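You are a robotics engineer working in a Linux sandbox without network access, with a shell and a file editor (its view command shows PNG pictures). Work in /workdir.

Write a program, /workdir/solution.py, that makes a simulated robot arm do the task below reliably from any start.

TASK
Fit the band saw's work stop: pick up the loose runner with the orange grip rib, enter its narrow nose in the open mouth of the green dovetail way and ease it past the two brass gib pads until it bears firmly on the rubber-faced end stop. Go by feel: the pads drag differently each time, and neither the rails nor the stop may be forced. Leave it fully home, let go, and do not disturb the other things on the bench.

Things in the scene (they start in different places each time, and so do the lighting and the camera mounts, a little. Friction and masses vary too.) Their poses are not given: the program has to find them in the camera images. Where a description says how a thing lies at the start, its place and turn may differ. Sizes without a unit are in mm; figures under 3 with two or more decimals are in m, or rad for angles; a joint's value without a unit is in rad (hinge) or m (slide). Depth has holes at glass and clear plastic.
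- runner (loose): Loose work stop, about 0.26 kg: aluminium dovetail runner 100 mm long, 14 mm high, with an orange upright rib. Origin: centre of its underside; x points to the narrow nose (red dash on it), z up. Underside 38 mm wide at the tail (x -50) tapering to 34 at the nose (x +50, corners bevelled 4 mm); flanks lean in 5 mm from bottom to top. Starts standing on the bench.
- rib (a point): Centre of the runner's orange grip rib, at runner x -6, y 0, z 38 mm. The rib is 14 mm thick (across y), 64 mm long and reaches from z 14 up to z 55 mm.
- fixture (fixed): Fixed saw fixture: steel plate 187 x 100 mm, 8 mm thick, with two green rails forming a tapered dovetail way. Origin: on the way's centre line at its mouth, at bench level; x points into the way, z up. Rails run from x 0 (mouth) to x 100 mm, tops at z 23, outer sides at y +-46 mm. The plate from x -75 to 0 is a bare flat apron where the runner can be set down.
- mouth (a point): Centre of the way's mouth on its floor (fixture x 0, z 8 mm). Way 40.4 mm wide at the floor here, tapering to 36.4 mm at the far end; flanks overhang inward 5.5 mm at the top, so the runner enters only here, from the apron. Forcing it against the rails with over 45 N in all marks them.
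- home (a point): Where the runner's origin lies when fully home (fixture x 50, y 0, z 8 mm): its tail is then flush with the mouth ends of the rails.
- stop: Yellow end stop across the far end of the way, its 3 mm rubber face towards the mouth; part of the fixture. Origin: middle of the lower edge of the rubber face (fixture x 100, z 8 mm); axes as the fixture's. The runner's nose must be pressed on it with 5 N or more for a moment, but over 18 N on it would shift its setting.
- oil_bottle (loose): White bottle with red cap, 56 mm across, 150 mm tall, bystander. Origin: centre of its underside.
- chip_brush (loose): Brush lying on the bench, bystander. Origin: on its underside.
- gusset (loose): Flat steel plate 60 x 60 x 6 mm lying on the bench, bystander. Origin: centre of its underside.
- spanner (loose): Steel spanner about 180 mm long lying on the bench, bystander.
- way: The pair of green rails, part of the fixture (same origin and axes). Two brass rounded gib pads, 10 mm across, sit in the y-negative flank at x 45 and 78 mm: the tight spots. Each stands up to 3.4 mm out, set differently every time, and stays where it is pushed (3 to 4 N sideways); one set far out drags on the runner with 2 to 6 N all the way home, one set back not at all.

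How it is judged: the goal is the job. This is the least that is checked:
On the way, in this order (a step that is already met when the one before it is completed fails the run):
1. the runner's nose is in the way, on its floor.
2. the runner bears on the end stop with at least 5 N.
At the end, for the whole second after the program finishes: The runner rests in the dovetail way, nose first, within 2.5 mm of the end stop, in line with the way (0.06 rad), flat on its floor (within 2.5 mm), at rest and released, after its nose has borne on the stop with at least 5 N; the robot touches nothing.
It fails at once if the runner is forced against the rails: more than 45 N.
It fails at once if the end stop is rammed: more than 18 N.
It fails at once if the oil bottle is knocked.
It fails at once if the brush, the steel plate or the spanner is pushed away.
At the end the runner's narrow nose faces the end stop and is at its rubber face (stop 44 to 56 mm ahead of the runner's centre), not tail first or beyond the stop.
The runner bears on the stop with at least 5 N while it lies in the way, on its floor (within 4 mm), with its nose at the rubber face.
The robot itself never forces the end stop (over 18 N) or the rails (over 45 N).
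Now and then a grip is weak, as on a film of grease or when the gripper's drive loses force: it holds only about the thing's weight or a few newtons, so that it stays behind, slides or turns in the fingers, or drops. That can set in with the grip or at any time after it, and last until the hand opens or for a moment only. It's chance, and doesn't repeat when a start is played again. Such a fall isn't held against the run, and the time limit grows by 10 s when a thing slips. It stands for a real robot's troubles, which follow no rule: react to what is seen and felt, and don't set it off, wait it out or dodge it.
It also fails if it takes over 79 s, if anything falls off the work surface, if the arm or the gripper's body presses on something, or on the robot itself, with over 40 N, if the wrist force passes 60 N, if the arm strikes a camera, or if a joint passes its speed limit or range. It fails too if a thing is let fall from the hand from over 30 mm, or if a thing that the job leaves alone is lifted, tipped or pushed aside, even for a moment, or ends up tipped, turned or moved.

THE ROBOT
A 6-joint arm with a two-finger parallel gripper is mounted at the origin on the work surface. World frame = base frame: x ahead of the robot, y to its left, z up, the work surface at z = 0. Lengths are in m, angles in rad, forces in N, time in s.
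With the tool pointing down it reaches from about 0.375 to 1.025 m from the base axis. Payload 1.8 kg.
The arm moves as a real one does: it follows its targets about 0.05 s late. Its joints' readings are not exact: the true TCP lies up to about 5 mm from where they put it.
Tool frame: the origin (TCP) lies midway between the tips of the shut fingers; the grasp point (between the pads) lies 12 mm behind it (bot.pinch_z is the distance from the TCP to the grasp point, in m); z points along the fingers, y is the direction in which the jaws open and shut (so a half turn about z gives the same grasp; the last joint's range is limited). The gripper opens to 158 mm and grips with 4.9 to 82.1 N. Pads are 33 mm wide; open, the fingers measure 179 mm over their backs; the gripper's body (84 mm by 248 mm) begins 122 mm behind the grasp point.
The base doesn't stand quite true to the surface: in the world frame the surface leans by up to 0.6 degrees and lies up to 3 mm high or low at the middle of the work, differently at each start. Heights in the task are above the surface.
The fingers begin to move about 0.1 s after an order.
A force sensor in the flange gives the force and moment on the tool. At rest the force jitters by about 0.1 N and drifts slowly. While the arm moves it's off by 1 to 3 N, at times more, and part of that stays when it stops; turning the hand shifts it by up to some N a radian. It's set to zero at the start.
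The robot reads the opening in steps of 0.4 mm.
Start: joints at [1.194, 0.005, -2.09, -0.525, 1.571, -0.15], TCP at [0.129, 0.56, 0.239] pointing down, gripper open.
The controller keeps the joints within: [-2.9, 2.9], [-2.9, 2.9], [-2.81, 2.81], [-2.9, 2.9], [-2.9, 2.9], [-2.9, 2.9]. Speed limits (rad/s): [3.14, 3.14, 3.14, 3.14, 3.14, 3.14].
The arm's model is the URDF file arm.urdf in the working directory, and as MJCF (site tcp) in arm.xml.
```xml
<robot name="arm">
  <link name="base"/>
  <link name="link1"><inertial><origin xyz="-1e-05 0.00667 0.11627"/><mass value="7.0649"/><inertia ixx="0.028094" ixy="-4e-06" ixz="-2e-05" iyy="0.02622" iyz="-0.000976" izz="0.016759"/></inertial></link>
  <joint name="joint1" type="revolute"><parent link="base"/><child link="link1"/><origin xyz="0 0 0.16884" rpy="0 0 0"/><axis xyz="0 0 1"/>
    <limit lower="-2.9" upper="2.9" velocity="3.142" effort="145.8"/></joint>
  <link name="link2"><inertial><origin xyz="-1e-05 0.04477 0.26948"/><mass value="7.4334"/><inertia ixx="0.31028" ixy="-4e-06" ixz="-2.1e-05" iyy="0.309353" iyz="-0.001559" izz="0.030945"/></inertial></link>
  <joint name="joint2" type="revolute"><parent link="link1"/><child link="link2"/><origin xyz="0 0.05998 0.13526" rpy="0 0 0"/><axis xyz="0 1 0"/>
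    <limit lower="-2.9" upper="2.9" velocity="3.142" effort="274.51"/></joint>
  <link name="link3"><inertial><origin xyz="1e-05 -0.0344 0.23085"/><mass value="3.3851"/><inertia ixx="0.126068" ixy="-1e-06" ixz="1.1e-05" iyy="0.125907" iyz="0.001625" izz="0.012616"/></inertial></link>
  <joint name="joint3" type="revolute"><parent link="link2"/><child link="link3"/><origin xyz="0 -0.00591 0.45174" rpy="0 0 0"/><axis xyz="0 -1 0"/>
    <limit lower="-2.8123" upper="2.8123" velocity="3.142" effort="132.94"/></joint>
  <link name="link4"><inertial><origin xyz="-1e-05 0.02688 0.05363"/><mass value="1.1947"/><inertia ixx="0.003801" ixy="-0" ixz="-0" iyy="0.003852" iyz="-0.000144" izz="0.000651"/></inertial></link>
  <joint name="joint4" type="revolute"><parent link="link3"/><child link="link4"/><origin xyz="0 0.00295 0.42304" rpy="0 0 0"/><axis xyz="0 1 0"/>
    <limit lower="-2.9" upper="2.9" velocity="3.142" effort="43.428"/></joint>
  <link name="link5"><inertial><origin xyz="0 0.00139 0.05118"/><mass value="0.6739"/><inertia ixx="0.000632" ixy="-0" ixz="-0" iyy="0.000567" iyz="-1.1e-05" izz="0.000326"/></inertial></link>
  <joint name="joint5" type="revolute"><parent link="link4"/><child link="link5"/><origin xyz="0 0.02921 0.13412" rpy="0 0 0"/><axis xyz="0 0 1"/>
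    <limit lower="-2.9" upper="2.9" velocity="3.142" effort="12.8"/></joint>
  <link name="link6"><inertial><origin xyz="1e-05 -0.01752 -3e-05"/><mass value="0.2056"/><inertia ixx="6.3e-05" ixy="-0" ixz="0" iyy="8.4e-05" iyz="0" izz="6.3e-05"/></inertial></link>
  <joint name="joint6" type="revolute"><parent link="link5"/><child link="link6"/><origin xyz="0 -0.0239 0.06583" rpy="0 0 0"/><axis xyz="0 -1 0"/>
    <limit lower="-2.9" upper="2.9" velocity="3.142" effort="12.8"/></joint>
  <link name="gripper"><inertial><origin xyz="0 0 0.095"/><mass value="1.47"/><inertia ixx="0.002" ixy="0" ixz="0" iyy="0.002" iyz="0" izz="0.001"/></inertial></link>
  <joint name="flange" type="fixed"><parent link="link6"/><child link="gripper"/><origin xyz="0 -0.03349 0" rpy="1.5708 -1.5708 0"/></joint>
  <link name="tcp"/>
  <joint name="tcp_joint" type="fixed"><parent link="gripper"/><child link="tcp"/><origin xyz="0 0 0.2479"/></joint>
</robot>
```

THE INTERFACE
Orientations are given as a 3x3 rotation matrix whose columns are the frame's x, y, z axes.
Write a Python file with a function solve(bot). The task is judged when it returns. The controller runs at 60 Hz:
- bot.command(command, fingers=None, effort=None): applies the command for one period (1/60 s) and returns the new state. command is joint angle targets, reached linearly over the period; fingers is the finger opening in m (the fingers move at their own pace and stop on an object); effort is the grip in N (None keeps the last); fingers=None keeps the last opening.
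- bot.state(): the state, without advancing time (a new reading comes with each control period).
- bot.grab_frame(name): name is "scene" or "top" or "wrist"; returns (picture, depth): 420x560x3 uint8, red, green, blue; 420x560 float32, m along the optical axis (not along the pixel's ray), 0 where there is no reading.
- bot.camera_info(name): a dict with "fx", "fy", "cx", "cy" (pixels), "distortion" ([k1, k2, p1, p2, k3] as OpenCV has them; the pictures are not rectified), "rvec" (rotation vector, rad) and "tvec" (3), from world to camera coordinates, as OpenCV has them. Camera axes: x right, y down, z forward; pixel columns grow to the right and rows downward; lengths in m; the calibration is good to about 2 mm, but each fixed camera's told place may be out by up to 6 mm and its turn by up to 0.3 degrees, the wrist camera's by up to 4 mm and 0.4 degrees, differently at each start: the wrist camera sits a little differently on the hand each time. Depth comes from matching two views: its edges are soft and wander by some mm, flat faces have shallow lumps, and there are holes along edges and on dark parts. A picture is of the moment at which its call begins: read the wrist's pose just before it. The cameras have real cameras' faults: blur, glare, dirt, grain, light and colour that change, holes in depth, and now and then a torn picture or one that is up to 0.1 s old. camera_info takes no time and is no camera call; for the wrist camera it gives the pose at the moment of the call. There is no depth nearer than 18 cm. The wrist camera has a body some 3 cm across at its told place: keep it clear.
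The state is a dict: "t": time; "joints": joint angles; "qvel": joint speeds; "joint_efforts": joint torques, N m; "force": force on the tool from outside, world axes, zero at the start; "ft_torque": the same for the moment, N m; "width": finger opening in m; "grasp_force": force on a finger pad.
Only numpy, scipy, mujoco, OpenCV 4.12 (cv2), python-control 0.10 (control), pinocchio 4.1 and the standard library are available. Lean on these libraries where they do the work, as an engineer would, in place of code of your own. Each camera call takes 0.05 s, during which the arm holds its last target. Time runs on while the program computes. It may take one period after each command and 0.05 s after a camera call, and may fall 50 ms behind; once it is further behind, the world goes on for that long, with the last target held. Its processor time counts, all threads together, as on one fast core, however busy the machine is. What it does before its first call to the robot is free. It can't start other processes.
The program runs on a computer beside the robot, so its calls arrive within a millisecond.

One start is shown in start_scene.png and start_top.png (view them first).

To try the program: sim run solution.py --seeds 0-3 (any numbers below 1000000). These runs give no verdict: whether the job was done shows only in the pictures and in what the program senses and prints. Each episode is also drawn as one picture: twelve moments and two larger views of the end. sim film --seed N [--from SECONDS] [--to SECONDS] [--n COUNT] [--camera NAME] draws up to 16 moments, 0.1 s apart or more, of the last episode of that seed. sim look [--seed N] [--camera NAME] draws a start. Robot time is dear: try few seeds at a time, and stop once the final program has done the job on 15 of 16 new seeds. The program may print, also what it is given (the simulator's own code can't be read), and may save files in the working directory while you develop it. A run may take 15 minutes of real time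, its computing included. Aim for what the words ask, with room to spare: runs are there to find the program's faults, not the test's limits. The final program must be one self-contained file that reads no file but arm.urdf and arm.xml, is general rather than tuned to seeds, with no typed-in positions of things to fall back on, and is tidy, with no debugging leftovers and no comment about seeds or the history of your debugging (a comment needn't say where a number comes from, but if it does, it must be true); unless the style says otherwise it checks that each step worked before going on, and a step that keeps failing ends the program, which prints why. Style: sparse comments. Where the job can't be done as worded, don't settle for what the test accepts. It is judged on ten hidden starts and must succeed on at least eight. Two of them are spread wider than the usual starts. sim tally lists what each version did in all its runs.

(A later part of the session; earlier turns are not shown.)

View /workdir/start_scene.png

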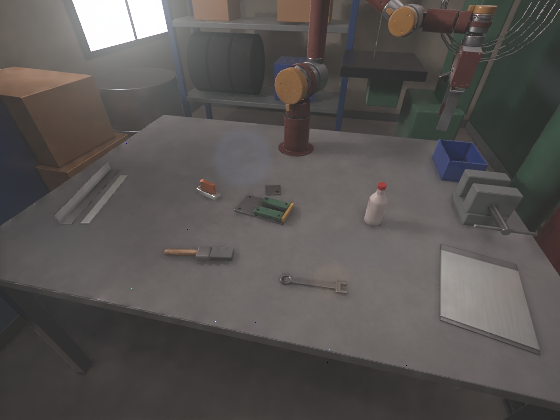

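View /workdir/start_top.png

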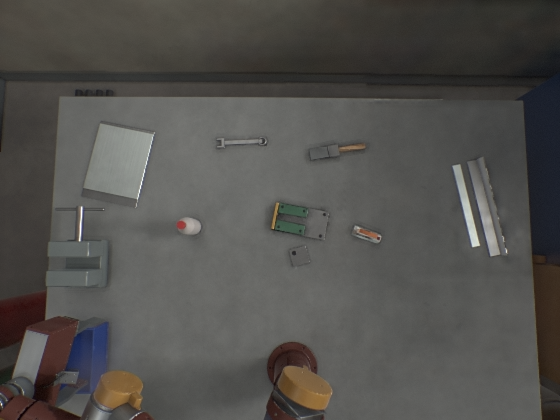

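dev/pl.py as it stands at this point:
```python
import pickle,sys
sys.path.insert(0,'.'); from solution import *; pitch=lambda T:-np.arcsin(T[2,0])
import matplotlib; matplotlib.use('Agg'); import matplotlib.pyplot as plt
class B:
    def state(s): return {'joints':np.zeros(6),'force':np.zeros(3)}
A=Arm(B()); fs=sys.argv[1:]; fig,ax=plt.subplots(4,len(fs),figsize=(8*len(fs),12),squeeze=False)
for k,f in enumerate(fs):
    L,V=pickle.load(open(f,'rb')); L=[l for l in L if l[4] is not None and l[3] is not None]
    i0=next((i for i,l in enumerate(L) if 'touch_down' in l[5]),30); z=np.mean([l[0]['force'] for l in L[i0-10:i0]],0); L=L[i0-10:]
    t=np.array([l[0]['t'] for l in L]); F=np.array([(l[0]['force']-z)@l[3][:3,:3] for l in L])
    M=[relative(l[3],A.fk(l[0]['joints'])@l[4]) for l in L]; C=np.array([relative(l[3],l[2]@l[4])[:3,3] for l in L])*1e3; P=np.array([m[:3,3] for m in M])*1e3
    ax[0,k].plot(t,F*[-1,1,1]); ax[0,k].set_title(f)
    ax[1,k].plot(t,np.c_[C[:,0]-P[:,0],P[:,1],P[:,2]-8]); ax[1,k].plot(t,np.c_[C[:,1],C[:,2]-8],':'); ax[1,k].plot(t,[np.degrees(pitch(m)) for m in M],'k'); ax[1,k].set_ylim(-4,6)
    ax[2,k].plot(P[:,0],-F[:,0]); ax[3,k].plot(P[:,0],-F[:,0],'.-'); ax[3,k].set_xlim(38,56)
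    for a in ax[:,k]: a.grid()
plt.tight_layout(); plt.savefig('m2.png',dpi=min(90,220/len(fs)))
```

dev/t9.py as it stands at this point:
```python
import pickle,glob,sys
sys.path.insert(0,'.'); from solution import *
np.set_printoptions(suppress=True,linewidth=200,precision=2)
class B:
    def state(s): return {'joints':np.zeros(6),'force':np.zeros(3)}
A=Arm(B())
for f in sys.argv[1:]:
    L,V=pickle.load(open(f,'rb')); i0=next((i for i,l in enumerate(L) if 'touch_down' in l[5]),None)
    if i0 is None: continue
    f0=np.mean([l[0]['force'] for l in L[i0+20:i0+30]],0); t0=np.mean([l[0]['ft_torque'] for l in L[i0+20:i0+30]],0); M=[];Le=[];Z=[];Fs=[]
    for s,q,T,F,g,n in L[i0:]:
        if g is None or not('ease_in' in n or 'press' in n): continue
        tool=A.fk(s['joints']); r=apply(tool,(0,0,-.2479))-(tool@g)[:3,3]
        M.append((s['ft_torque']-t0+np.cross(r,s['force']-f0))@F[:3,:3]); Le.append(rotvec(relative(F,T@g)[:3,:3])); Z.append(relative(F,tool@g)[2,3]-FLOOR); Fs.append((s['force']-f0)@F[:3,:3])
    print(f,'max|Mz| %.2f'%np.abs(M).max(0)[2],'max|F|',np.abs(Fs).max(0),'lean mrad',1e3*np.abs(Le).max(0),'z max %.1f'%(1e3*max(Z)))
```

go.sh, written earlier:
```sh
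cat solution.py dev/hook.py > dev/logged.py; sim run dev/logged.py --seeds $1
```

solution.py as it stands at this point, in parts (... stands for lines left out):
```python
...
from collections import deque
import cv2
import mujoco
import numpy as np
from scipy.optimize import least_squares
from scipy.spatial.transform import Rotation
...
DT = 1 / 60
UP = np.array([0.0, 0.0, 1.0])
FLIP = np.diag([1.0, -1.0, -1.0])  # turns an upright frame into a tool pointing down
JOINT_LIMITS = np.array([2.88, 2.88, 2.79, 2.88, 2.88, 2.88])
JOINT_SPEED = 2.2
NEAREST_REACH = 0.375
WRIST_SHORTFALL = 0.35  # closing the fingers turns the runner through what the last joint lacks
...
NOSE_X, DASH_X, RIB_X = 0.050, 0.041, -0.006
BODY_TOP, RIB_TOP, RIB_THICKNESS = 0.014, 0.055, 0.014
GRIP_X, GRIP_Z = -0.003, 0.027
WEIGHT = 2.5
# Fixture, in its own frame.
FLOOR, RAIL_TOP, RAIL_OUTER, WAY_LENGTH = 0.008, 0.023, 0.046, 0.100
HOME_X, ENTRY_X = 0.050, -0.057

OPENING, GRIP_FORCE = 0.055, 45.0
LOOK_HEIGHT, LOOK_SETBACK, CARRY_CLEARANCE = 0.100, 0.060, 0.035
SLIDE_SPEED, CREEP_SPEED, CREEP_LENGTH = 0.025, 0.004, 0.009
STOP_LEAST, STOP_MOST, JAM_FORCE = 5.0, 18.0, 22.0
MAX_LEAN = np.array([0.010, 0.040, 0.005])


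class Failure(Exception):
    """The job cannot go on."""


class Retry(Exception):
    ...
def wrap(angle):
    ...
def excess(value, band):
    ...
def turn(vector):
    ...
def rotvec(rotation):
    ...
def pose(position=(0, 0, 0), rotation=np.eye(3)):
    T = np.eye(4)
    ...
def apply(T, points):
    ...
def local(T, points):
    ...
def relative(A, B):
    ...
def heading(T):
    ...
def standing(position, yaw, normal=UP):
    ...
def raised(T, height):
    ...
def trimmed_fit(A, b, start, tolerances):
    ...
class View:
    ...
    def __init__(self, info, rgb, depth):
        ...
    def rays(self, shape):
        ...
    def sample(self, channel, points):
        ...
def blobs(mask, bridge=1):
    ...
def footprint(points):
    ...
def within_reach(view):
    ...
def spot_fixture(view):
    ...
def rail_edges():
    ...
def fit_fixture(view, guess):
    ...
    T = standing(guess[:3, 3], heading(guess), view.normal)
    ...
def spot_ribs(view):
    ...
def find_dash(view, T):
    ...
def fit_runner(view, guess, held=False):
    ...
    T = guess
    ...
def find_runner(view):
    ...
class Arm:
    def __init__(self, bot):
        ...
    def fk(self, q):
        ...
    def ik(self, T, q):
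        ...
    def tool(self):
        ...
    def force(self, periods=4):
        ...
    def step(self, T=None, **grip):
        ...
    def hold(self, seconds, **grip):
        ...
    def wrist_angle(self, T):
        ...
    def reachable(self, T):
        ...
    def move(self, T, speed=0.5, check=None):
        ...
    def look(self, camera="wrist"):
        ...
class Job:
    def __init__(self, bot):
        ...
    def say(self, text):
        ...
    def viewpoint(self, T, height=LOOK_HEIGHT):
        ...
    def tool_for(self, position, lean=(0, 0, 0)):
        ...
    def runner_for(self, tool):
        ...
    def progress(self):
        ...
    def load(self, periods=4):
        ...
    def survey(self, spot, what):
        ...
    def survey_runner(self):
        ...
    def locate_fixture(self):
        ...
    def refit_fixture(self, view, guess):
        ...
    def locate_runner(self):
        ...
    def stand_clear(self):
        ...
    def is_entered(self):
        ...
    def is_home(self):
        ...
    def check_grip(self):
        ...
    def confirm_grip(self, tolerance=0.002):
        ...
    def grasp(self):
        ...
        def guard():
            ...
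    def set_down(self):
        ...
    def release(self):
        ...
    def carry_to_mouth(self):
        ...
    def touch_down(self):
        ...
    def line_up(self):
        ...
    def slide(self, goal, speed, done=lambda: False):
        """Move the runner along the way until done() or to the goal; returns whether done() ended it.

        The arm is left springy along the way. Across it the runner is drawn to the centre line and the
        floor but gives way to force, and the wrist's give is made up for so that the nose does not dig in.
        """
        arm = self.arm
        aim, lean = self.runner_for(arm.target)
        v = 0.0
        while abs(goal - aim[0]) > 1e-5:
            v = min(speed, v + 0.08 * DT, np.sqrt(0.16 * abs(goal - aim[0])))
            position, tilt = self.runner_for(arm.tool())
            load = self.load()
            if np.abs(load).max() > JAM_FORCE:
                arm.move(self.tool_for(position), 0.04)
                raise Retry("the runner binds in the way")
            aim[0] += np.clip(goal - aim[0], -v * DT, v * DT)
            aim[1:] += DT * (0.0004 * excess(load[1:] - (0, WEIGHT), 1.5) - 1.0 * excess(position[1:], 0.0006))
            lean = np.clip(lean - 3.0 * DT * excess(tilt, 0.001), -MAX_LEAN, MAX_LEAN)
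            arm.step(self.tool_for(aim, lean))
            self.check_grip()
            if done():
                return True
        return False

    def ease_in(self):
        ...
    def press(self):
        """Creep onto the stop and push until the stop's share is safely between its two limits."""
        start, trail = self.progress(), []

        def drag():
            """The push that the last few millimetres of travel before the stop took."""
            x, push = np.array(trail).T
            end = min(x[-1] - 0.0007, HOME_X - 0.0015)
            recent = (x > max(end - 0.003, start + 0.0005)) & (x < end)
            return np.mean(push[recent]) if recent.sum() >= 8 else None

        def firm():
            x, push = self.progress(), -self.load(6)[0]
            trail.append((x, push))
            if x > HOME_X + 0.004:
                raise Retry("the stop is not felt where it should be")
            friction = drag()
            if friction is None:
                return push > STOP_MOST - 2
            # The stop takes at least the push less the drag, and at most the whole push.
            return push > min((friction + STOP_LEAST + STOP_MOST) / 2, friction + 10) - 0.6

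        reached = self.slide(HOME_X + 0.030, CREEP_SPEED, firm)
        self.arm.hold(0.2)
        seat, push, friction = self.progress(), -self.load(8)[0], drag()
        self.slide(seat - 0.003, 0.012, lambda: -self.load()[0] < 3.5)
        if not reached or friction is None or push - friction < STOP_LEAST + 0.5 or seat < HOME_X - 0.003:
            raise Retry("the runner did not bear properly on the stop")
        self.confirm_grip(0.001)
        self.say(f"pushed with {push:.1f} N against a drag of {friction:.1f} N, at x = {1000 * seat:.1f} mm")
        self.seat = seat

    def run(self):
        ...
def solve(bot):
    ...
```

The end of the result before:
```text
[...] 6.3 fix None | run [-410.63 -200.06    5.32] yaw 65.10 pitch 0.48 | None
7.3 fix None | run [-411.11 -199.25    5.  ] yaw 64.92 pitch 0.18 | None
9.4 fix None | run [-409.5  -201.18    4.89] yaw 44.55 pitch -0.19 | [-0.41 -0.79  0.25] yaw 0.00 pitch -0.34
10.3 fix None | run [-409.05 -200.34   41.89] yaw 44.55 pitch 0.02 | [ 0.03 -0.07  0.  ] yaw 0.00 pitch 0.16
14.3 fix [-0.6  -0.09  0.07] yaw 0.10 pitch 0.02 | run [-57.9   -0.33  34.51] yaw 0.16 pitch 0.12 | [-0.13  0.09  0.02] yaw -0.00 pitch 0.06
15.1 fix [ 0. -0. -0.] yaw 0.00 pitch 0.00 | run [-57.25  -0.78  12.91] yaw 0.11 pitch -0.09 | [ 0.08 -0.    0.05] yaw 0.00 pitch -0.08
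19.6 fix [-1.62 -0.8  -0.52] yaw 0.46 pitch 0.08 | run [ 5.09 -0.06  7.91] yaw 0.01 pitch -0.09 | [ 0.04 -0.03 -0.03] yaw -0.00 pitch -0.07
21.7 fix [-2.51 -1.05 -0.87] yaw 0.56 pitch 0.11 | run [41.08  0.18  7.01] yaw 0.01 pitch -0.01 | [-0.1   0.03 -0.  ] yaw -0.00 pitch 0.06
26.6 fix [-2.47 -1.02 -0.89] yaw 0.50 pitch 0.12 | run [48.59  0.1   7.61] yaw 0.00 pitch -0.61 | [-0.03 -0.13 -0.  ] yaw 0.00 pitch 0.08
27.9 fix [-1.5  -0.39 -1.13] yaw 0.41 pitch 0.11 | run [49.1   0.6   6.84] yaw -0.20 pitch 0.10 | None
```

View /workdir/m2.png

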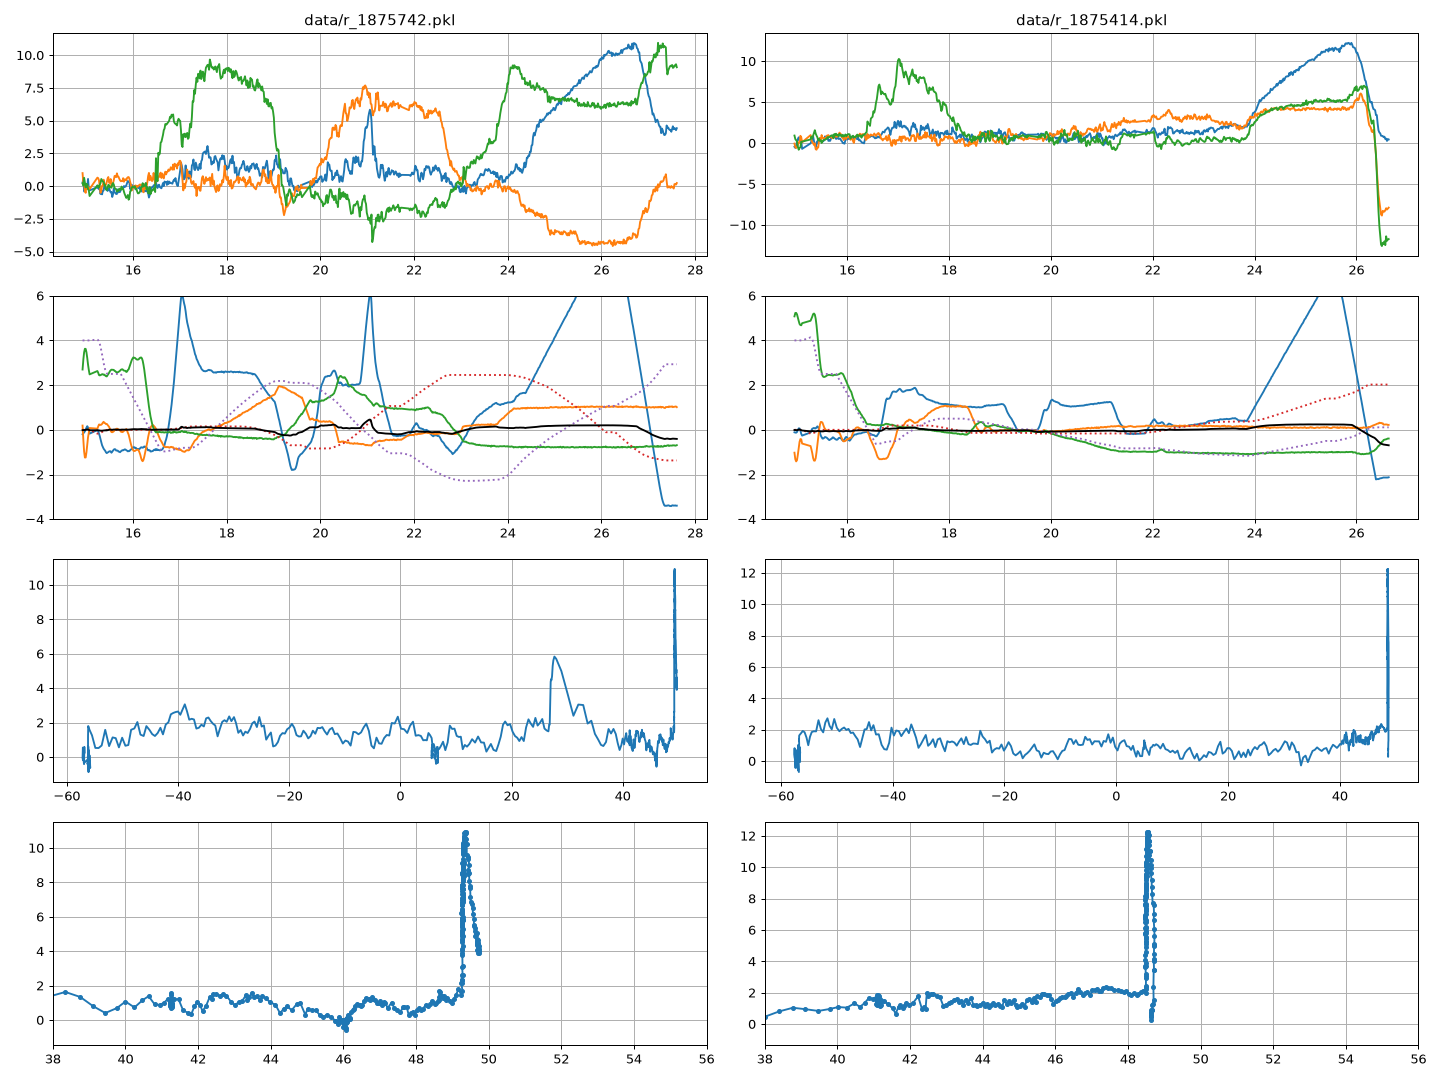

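```bash
cd /workdir; python3 - <<'E'
exec(open('dev/ed.py').read())
rep("STOP_LEAST, STOP_MOST, JAM_FORCE = 5.0, 18.0, 22.0\n","STOP_LEAST, STOP_MOST = 5.0, 18.0\nJAM_FORCE, LIFT_FORCE = 22.0, 10.0  # the overhanging flanks multiply a lifting force\n")
rep("if np.abs(load).max() > JAM_FORCE:","if np.abs(load).max() > JAM_FORCE or load[2] < -LIFT_FORCE:")
rep("""            aim[1:] += DT * (0.0004 * excess(load[1:] - (0, WEIGHT), 1.5) - 1.0 * excess(position[1:], 0.0006))
""","""            give = 0.0004 * np.array([excess(load[1], 1.5), excess(load[2] - 3.5, 2.5)])
            aim[1:] += DT * (give - 1.0 * excess(position[1:], 0.0006))
""")
rep("""        self.slide(seat - 0.003, 0.012, lambda: -self.load()[0] < 3.5)
""","""        self.slide(seat, 0.006, lambda: -self.load()[0] < push / 2 or self.load()[2] < -1.0)
""")
rep("seat < HOME_X - 0.003","seat < HOME_X - 0.004")
save()
E
sh dev/go.sh 11,31,36 | tee o.txt; F=$(grep -o 'data/r_.*pkl' o.txt); python3 dev/pl.py $F; python3 dev/t9.py $F
```

View /workdir/m2.png

```text
seed 11: ran (33.37 s)
  peaks (forces smoothed over 0.04 s; joint_speed as a share of its limit): {'wrist_N': 14.62, 'joint_speed': 0.7}
  printed:
    [ 30.7 s] pushed with 12.5 N against a drag of 2.8 N, at x = 49.3 mm
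    [ 31.9 s] released -0.3 mm from the stop, -0.4 mm off the floor, 0.007 rad out of line
    [ 31.9 s] the runner is home
    data/r_1887157.pkl
seed 31: ran (30.56 s, 0.06 s of it while the program computed)
  peaks (forces smoothed over 0.04 s; joint_speed as a share of its limit): {'wrist_N': 12.13, 'joint_speed': 0.65}
  printed:
    [ 27.9 s] pushed with 10.1 N against a drag of 0.3 N, at x = 48.9 mm
    [ 29.1 s] released 0.3 mm from the stop, -0.6 mm off the floor, 0.027 rad out of line
    [ 29.1 s] the runner is home
    data/r_1885889.pkl
seed 36: ran (34.48 s, 0.05 s of it while the program computed)
  peaks (forces smoothed over 0.04 s; joint_speed as a share of its limit): {'wrist_N': 12.86, 'joint_speed': 0.7}
  printed:
    [ 10.0 s] the runner has left the fingers; gripping afresh
    [ 31.8 s] pushed with 11.3 N against a drag of 1.5 N, at x = 49.1 mm
    [ 33.0 s] released -0.7 mm from the stop, -1.2 mm off the floor, -0.001 rad out of line
    [ 33.0 s] the runner is home
    data/r_1887899.pkl
seed 11 drawn, picture: /workdir/pics/film_30_11.png
seed 31 drawn, picture: /workdir/pics/film_30_31.png
seed 36 drawn, picture: /workdir/pics/film_30_36.png
3 run
data/r_1887157.pkl max|Mz| 0.19 max|F| [13.97  4.8  10.16] lean mrad [ 2.98 17.38  1.65] z max 0.3
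data/r_1885889.pkl max|Mz| 0.28 max|F| [11.67  6.42 12.54] lean mrad [ 3.95 19.11  1.87] z max 2.2
data/r_1887899.pkl max|Mz| 0.16 max|F| [12.63  3.7   8.17] lean mrad [ 2.31 18.39  1.51] z max 0.3
```

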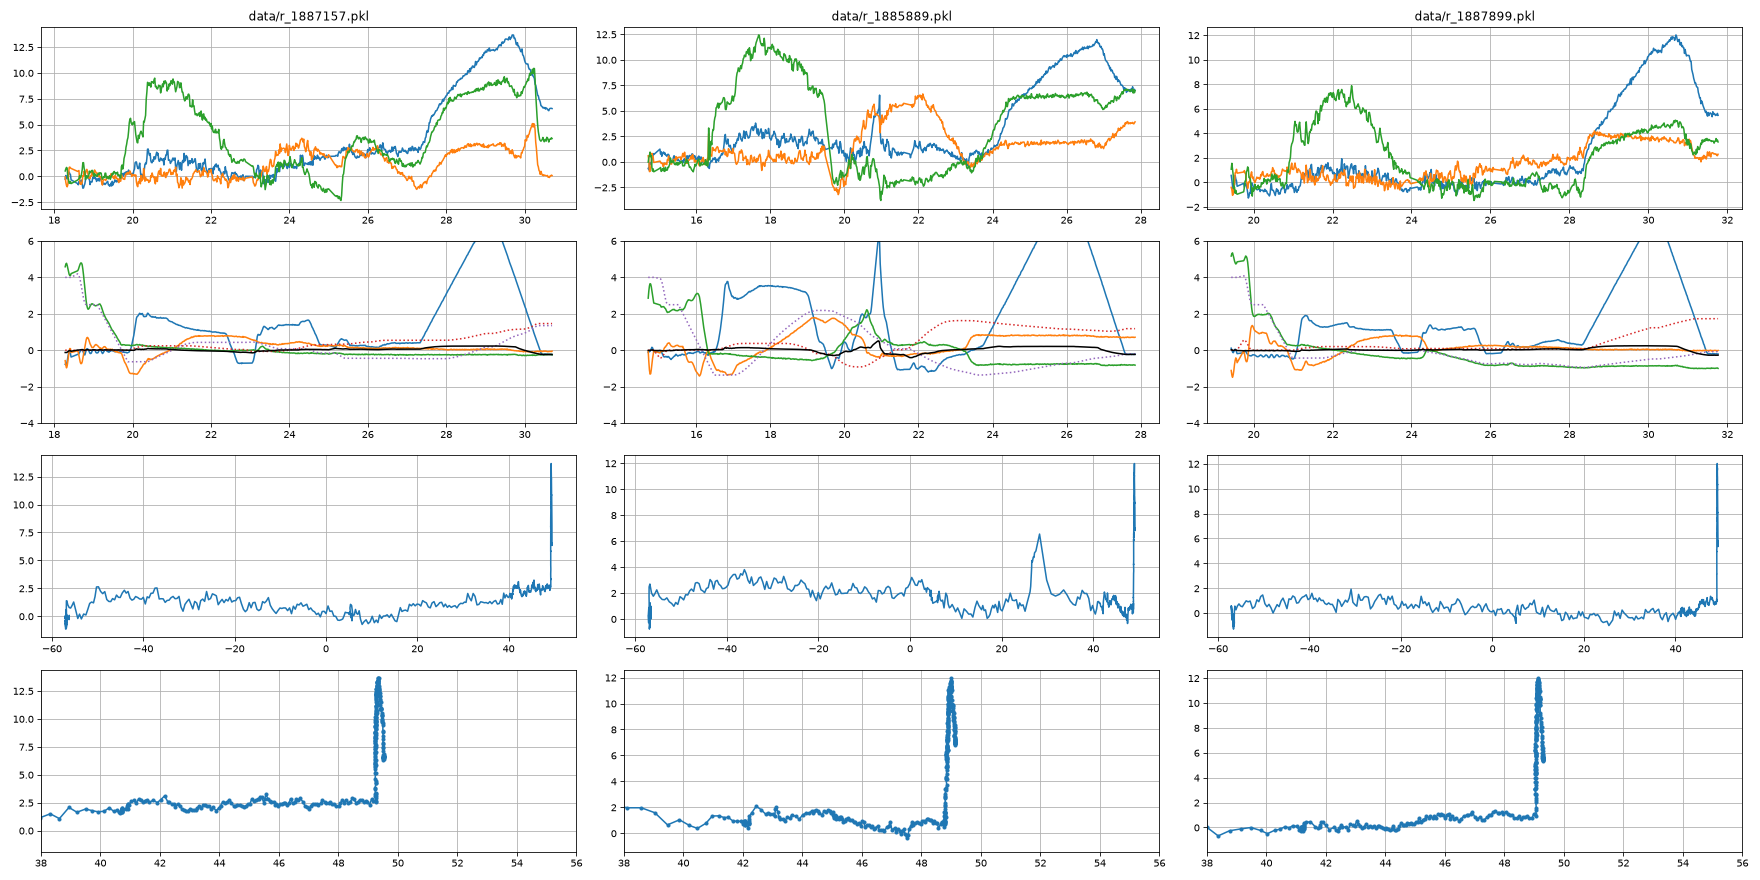

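```bash
cd /workdir; md5sum solution.py; sim run solution.py --seeds 100-107
```

```text
59d11d445d9f4d8c9b7dbedee223e73d  solution.py
seed 100: ran (32.57 s)
  peaks (forces smoothed over 0.04 s; joint_speed as a share of its limit): {'wrist_N': 14.76, 'joint_speed': 0.7}
  printed:
    [ 29.9 s] pushed with 11.0 N against a drag of 1.2 N, at x = 50.4 mm
    [ 31.1 s] released -0.2 mm from the stop, -0.8 mm off the floor, -0.017 rad out of line
    [ 31.1 s] the runner is home
seed 101: ran (32.48 s)
  peaks (forces smoothed over 0.04 s; joint_speed as a share of its limit): {'wrist_N': 16.07, 'joint_speed': 0.7}
  printed:
    [ 29.8 s] pushed with 12.5 N against a drag of 2.7 N, at x = 49.1 mm
    [ 31.0 s] released -0.2 mm from the stop, -0.7 mm off the floor, 0.002 rad out of line
    [ 31.0 s] the runner is home
seed 102: ran (28.2 s)
  peaks (forces smoothed over 0.04 s; joint_speed as a share of its limit): {'wrist_N': 15.95, 'joint_speed': 0.69}
  printed:
    [ 25.6 s] pushed with 12.9 N against a drag of 3.0 N, at x = 50.3 mm
    [ 26.8 s] released -0.4 mm from the stop, -0.7 mm off the floor, -0.008 rad out of line
    [ 26.8 s] the runner is home
seed 103: ran (27.1 s)
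  peaks (forces smoothed over 0.04 s; joint_speed as a share of its limit): {'wrist_N': 15.47, 'joint_speed': 0.62}
  printed:
    [ 24.4 s] pushed with 13.5 N against a drag of 4.7 N, at x = 50.5 mm
    [ 25.6 s] released -0.2 mm from the stop, -0.5 mm off the floor, -0.011 rad out of line
    [ 25.6 s] the runner is home
seed 104: ran (35.55 s, 0.13 s of it while the program computed)
  peaks (forces smoothed over 0.04 s; joint_speed as a share of its limit): {'wrist_N': 13.87, 'joint_speed': 0.7}
  printed:
    [ 10.5 s] the runner has slipped 5.1 mm in the fingers; gripping afresh
    [ 32.9 s] pushed with 12.4 N against a drag of 2.6 N, at x = 49.7 mm
    [ 34.1 s] released -0.8 mm from the stop, -0.7 mm off the floor, 0.002 rad out of line
    [ 34.1 s] the runner is home
seed 105: ran (28.12 s)
  peaks (forces smoothed over 0.04 s; joint_speed as a share of its limit): {'wrist_N': 13.09, 'joint_speed': 0.4}
  printed:
    [ 25.5 s] pushed with 11.2 N against a drag of 1.4 N, at x = 49.6 mm
    [ 26.7 s] released -0.5 mm from the stop, -0.3 mm off the floor, -0.009 rad out of line
    [ 26.7 s] the runner is home
seed 106: ran (33.67 s, 0.12 s of it while the program computed)
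  peaks (forces smoothed over 0.04 s; joint_speed as a share of its limit): {'wrist_N': 12.49, 'joint_speed': 0.7}
  printed:
    [ 31.0 s] pushed with 10.8 N against a drag of 1.1 N, at x = 50.3 mm
    [ 32.2 s] released -0.3 mm from the stop, -0.5 mm off the floor, 0.005 rad out of line
    [ 32.2 s] the runner is home
seed 107: ran (31.37 s, 0.08 s of it while the program computed)
  peaks (forces smoothed over 0.04 s; joint_speed as a share of its limit): {'wrist_N': 11.33, 'joint_speed': 0.7}
  printed:
    [ 28.7 s] pushed with 10.1 N against a drag of 0.4 N, at x = 49.8 mm
    [ 29.9 s] released -1.0 mm from the stop, -1.0 mm off the floor, 0.006 rad out of line
    [ 29.9 s] the runner is home
seed 100 drawn, picture: /workdir/pics/film_38_100.png
seed 101 drawn, picture: /workdir/pics/film_38_101.png
seed 102 drawn, picture: /workdir/pics/film_38_102.png
seed 103 drawn, picture: /workdir/pics/film_38_103.png
seed 104 drawn, picture: /workdir/pics/film_38_104.png
seed 105 drawn, picture: /workdir/pics/film_38_105.png
seed 106 drawn, picture: /workdir/pics/film_38_106.png
seed 107 drawn, picture: /workdir/pics/film_38_107.png
8 run
```

```bash
cd /workdir; sim run solution.py --seeds 108-115
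```

```text
seed 108: ran (28.85 s)
  peaks (forces smoothed over 0.04 s; joint_speed as a share of its limit): {'wrist_N': 11.55, 'joint_speed': 0.7}
  printed:
    [ 26.2 s] pushed with 10.6 N against a drag of 0.9 N, at x = 48.6 mm
    [ 27.4 s] released -0.5 mm from the stop, -1.5 mm off the floor, 0.003 rad out of line
    [ 27.4 s] the runner is home
seed 109: ran (27.64 s, 0.07 s of it while the program computed)
  peaks (forces smoothed over 0.04 s; joint_speed as a share of its limit): {'wrist_N': 13.85, 'joint_speed': 0.68}
  printed:
    [ 25.0 s] pushed with 11.9 N against a drag of 2.2 N, at x = 49.0 mm
    [ 26.2 s] released -0.4 mm from the stop, -0.9 mm off the floor, 0.000 rad out of line
    [ 26.2 s] the runner is home
seed 110: ran (32.37 s)
  peaks (forces smoothed over 0.04 s; joint_speed as a share of its limit): {'wrist_N': 13.86, 'joint_speed': 0.7}
  printed:
    [ 29.7 s] pushed with 11.0 N against a drag of 1.3 N, at x = 49.6 mm
    [ 30.9 s] released -0.2 mm from the stop, -0.8 mm off the floor, 0.006 rad out of line
    [ 30.9 s] the runner is home
seed 111: ran (26.68 s)
  peaks (forces smoothed over 0.04 s; joint_speed as a share of its limit): {'wrist_N': 16.33, 'joint_speed': 0.7}
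  printed:
    [ 24.0 s] pushed with 14.1 N against a drag of 5.6 N, at x = 49.6 mm
    [ 25.2 s] released -0.6 mm from the stop, -1.2 mm off the floor, -0.007 rad out of line
    [ 25.2 s] the runner is home
seed 112: ran (30.15 s)
  peaks (forces smoothed over 0.04 s; joint_speed as a share of its limit): {'wrist_N': 13.38, 'joint_speed': 0.7}
  printed:
    [ 27.5 s] pushed with 11.5 N against a drag of 1.6 N, at x = 50.7 mm
    [ 28.7 s] released -0.6 mm from the stop, -0.6 mm off the floor, -0.008 rad out of line
    [ 28.7 s] the runner is home
seed 113: ran (27.4 s)
  peaks (forces smoothed over 0.04 s; joint_speed as a share of its limit): {'wrist_N': 11.74, 'joint_speed': 0.67}
  printed:
    [ 24.8 s] pushed with 10.5 N against a drag of 0.6 N, at x = 49.9 mm
    [ 25.9 s] released -0.6 mm from the stop, -1.0 mm off the floor, 0.004 rad out of line
    [ 25.9 s] the runner is home
seed 114: ran (29.32 s)
  peaks (forces smoothed over 0.04 s; joint_speed as a share of its limit): {'wrist_N': 15.67, 'joint_speed': 0.7}
  printed:
    [ 26.6 s] pushed with 11.9 N against a drag of 2.2 N, at x = 49.9 mm
    [ 27.9 s] released -0.7 mm from the stop, -0.7 mm off the floor, -0.011 rad out of line
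    [ 27.9 s] the runner is home
seed 115: ran (33.82 s)
  peaks (forces smoothed over 0.04 s; joint_speed as a share of its limit): {'wrist_N': 13.22, 'joint_speed': 0.7}
  printed:
    [ 31.1 s] pushed with 10.2 N against a drag of 0.4 N, at x = 50.1 mm
    [ 32.4 s] released -0.2 mm from the stop, -1.3 mm off the floor, -0.006 rad out of line
    [ 32.4 s] the runner is home
seed 108 drawn, picture: /workdir/pics/film_46_108.png
seed 109 drawn, picture: /workdir/pics/film_46_109.png
seed 110 drawn, picture: /workdir/pics/film_46_110.png
seed 111 drawn, picture: /workdir/pics/film_46_111.png
seed 112 drawn, picture: /workdir/pics/film_46_112.png
seed 113 drawn, picture: /workdir/pics/film_46_113.png
seed 114 drawn, picture: /workdir/pics/film_46_114.png
seed 115 drawn, picture: /workdir/pics/film_46_115.png
8 run
```

```bash
cd /workdir; python3 - <<'E'
import cv2,glob,numpy as np
a=[];b=[]
for s in range(100,116):
    im=cv2.imread(glob.glob(f'pics/film_*_{s}.png')[0]); w=im[675+110:675+420,150:450].copy(); cv2.putText(w,str(s),(5,25),0,.8,(0,255,255),2); a.append(w)
    f,l=im[0:225,0:300],im[450:675,900:1200]; d=np.clip(cv2.absdiff(f,l).astype(int)*4,0,255).astype(np.uint8)
    b.append(cv2.resize(np.vstack([l[70:180,60:250],d[70:180,60:250]]),None,fx=2,fy=2))
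cv2.imwrite('m.png',np.vstack([np.hstack(a[i:i+4]) for i in range(0,16,4)]))
cv2.imwrite('m2.png',np.vstack([np.hstack(b[i:i+4]) for i in range(0,16,4)]))
E
md5sum solution.py; sim tally | tail -30
```

View /workdir/m.png

View /workdir/m2.png

```text
59d11d445d9f4d8c9b7dbedee223e73d  solution.py
versions 1-1: 1 runs
version 2, dev/explore.py: 3 runs, on seeds 1-3; peak wrist force 7 N, highest fall 0 mm, largest shift of a thing to be left alone 0 mm
version 3, dev/logged.py: 3 runs, on seeds 1-3; peak wrist force 15 N, highest fall 0 mm, largest shift of a thing to be left alone 0 mm
version 4, dev/logged.py: 4 runs, on seeds 1,4-6; peak wrist force 14 N, highest fall 0 mm, largest shift of a thing to be left alone 0 mm
version 5, dev/logged.py: 6 runs, on seeds 4,7-11; peak wrist force 15 N, highest fall 0 mm, largest shift of a thing to be left alone 0 mm
version 6, dev/dropped0.py: 1 runs, on seeds 12; peak wrist force 14 N, highest fall 16 mm, largest shift of a thing to be left alone 0 mm
version 7, dev/dropped1.py: 1 runs, on seeds 13; peak wrist force 14 N, highest fall 16 mm, largest shift of a thing to be left alone 0 mm
version 8, dev/dropped2.py: 1 runs, on seeds 14; peak wrist force 11 N, highest fall 8 mm, largest shift of a thing to be left alone 0 mm
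version 9, dev/dropped3.py: 1 runs, on seeds 15; peak wrist force 14 N, highest fall 13 mm, largest shift of a thing to be left alone 0 mm
version 10, solution.py: 4 runs, on seeds 20,27,31,36; peak wrist force 19 N, highest fall 0 mm, largest shift of a thing to be left alone 0 mm
version 11, dev/logged.py: 2 runs, on seeds 31,36; peak wrist force 19 N, highest fall 0 mm, largest shift of a thing to be left alone 0 mm
version 12, dev/logged.py: 3 runs, on seeds 11,31,36; peak wrist force 15 N, highest fall 0 mm, largest shift of a thing to be left alone 0 mm
version 13, solution.py as it stands: 16 runs, on seeds 100-115; peak wrist force 16 N, highest fall 0 mm, largest shift of a thing to be left alone 0 mm
```

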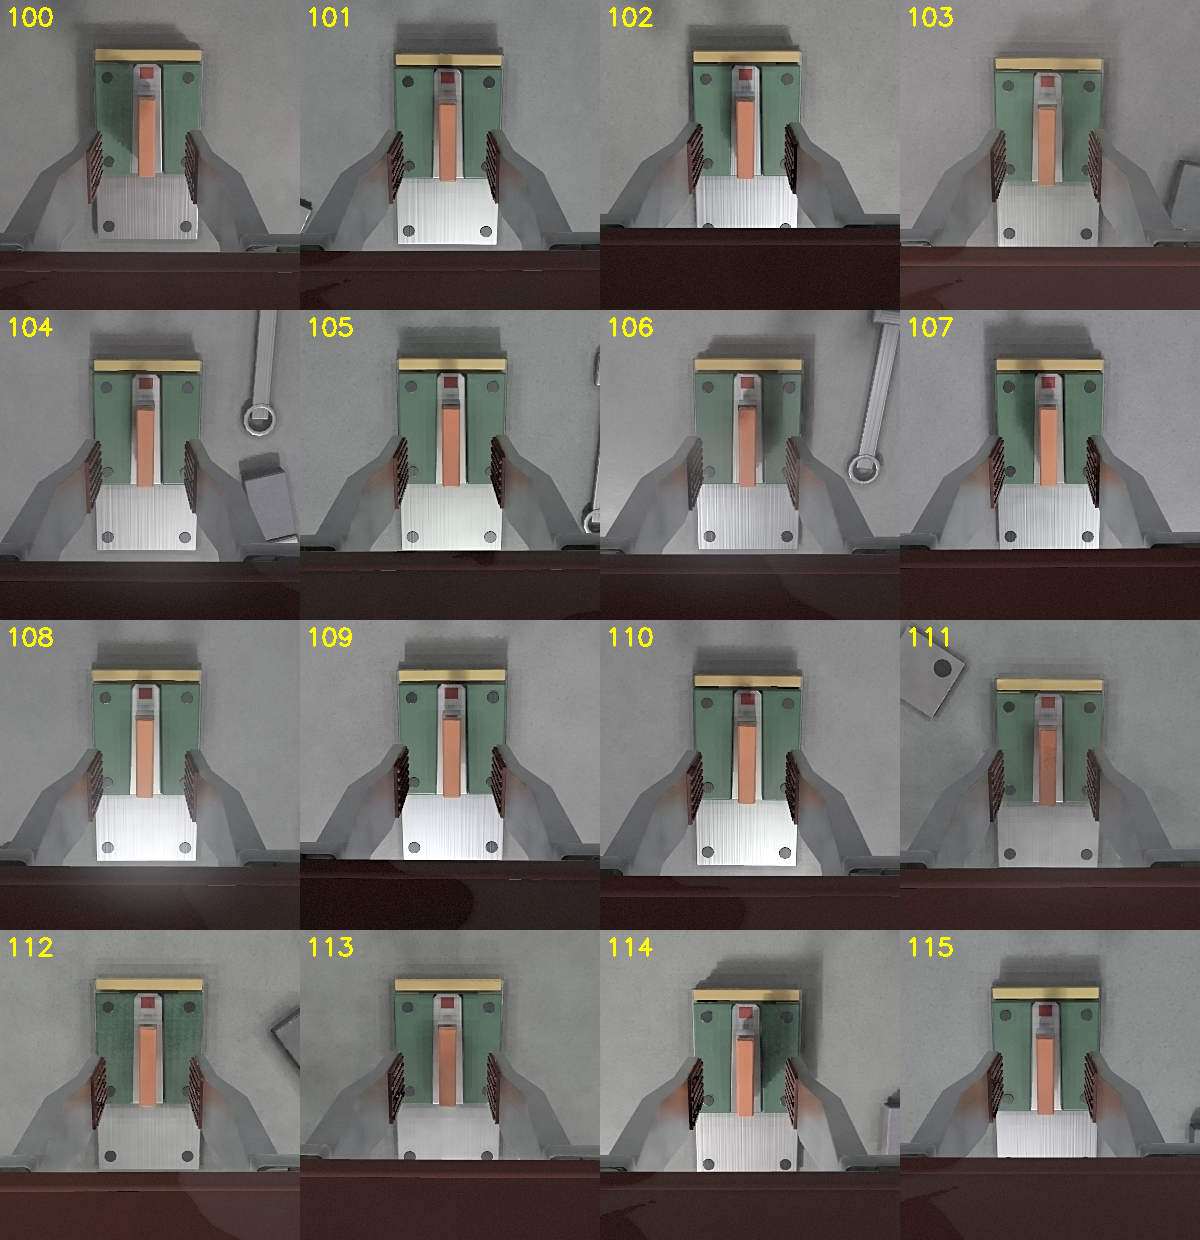

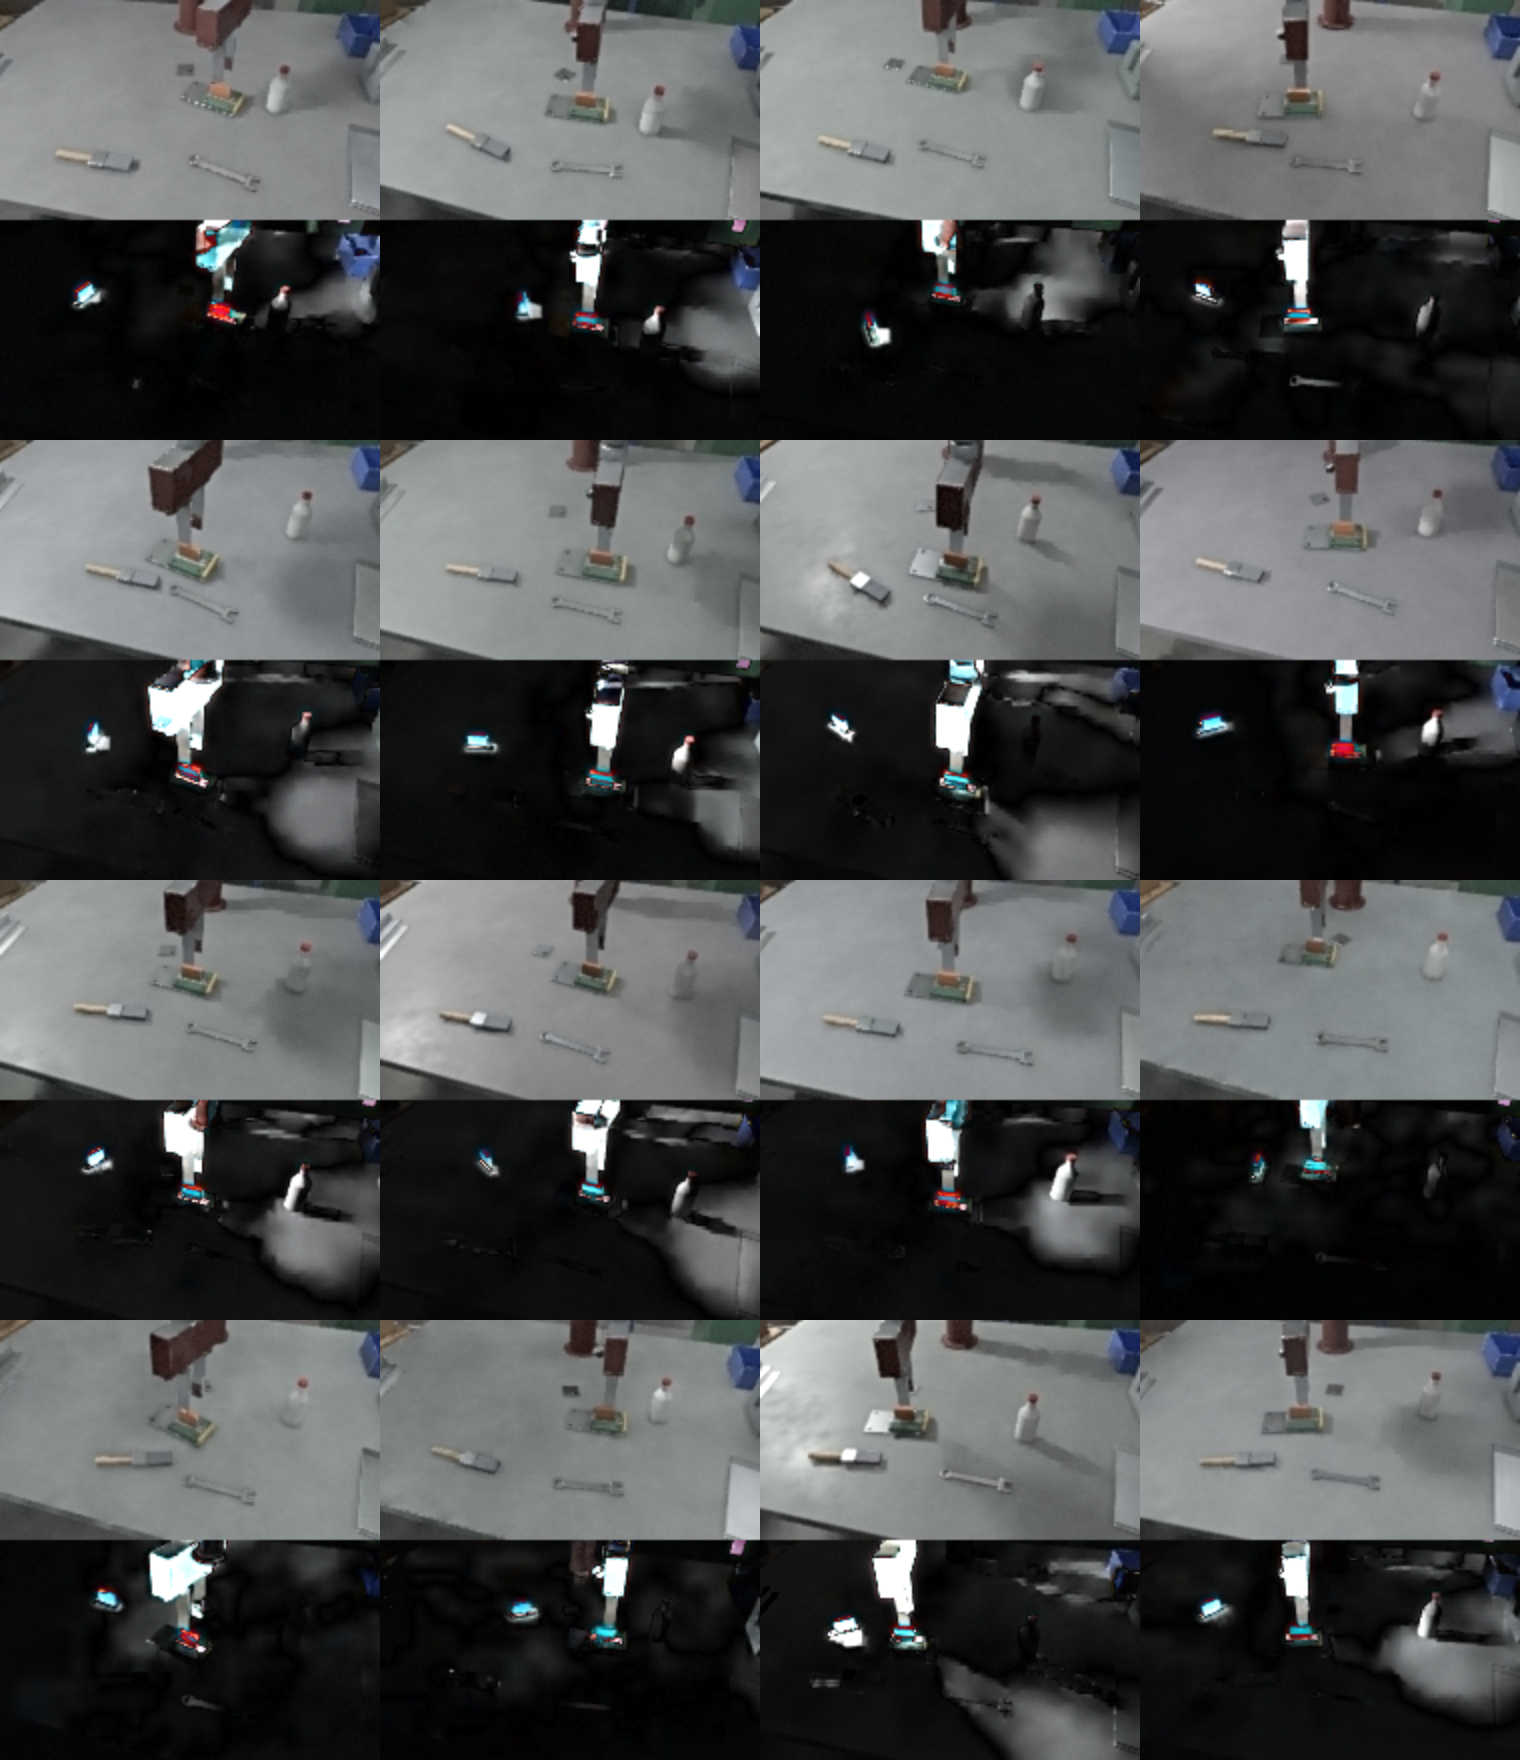

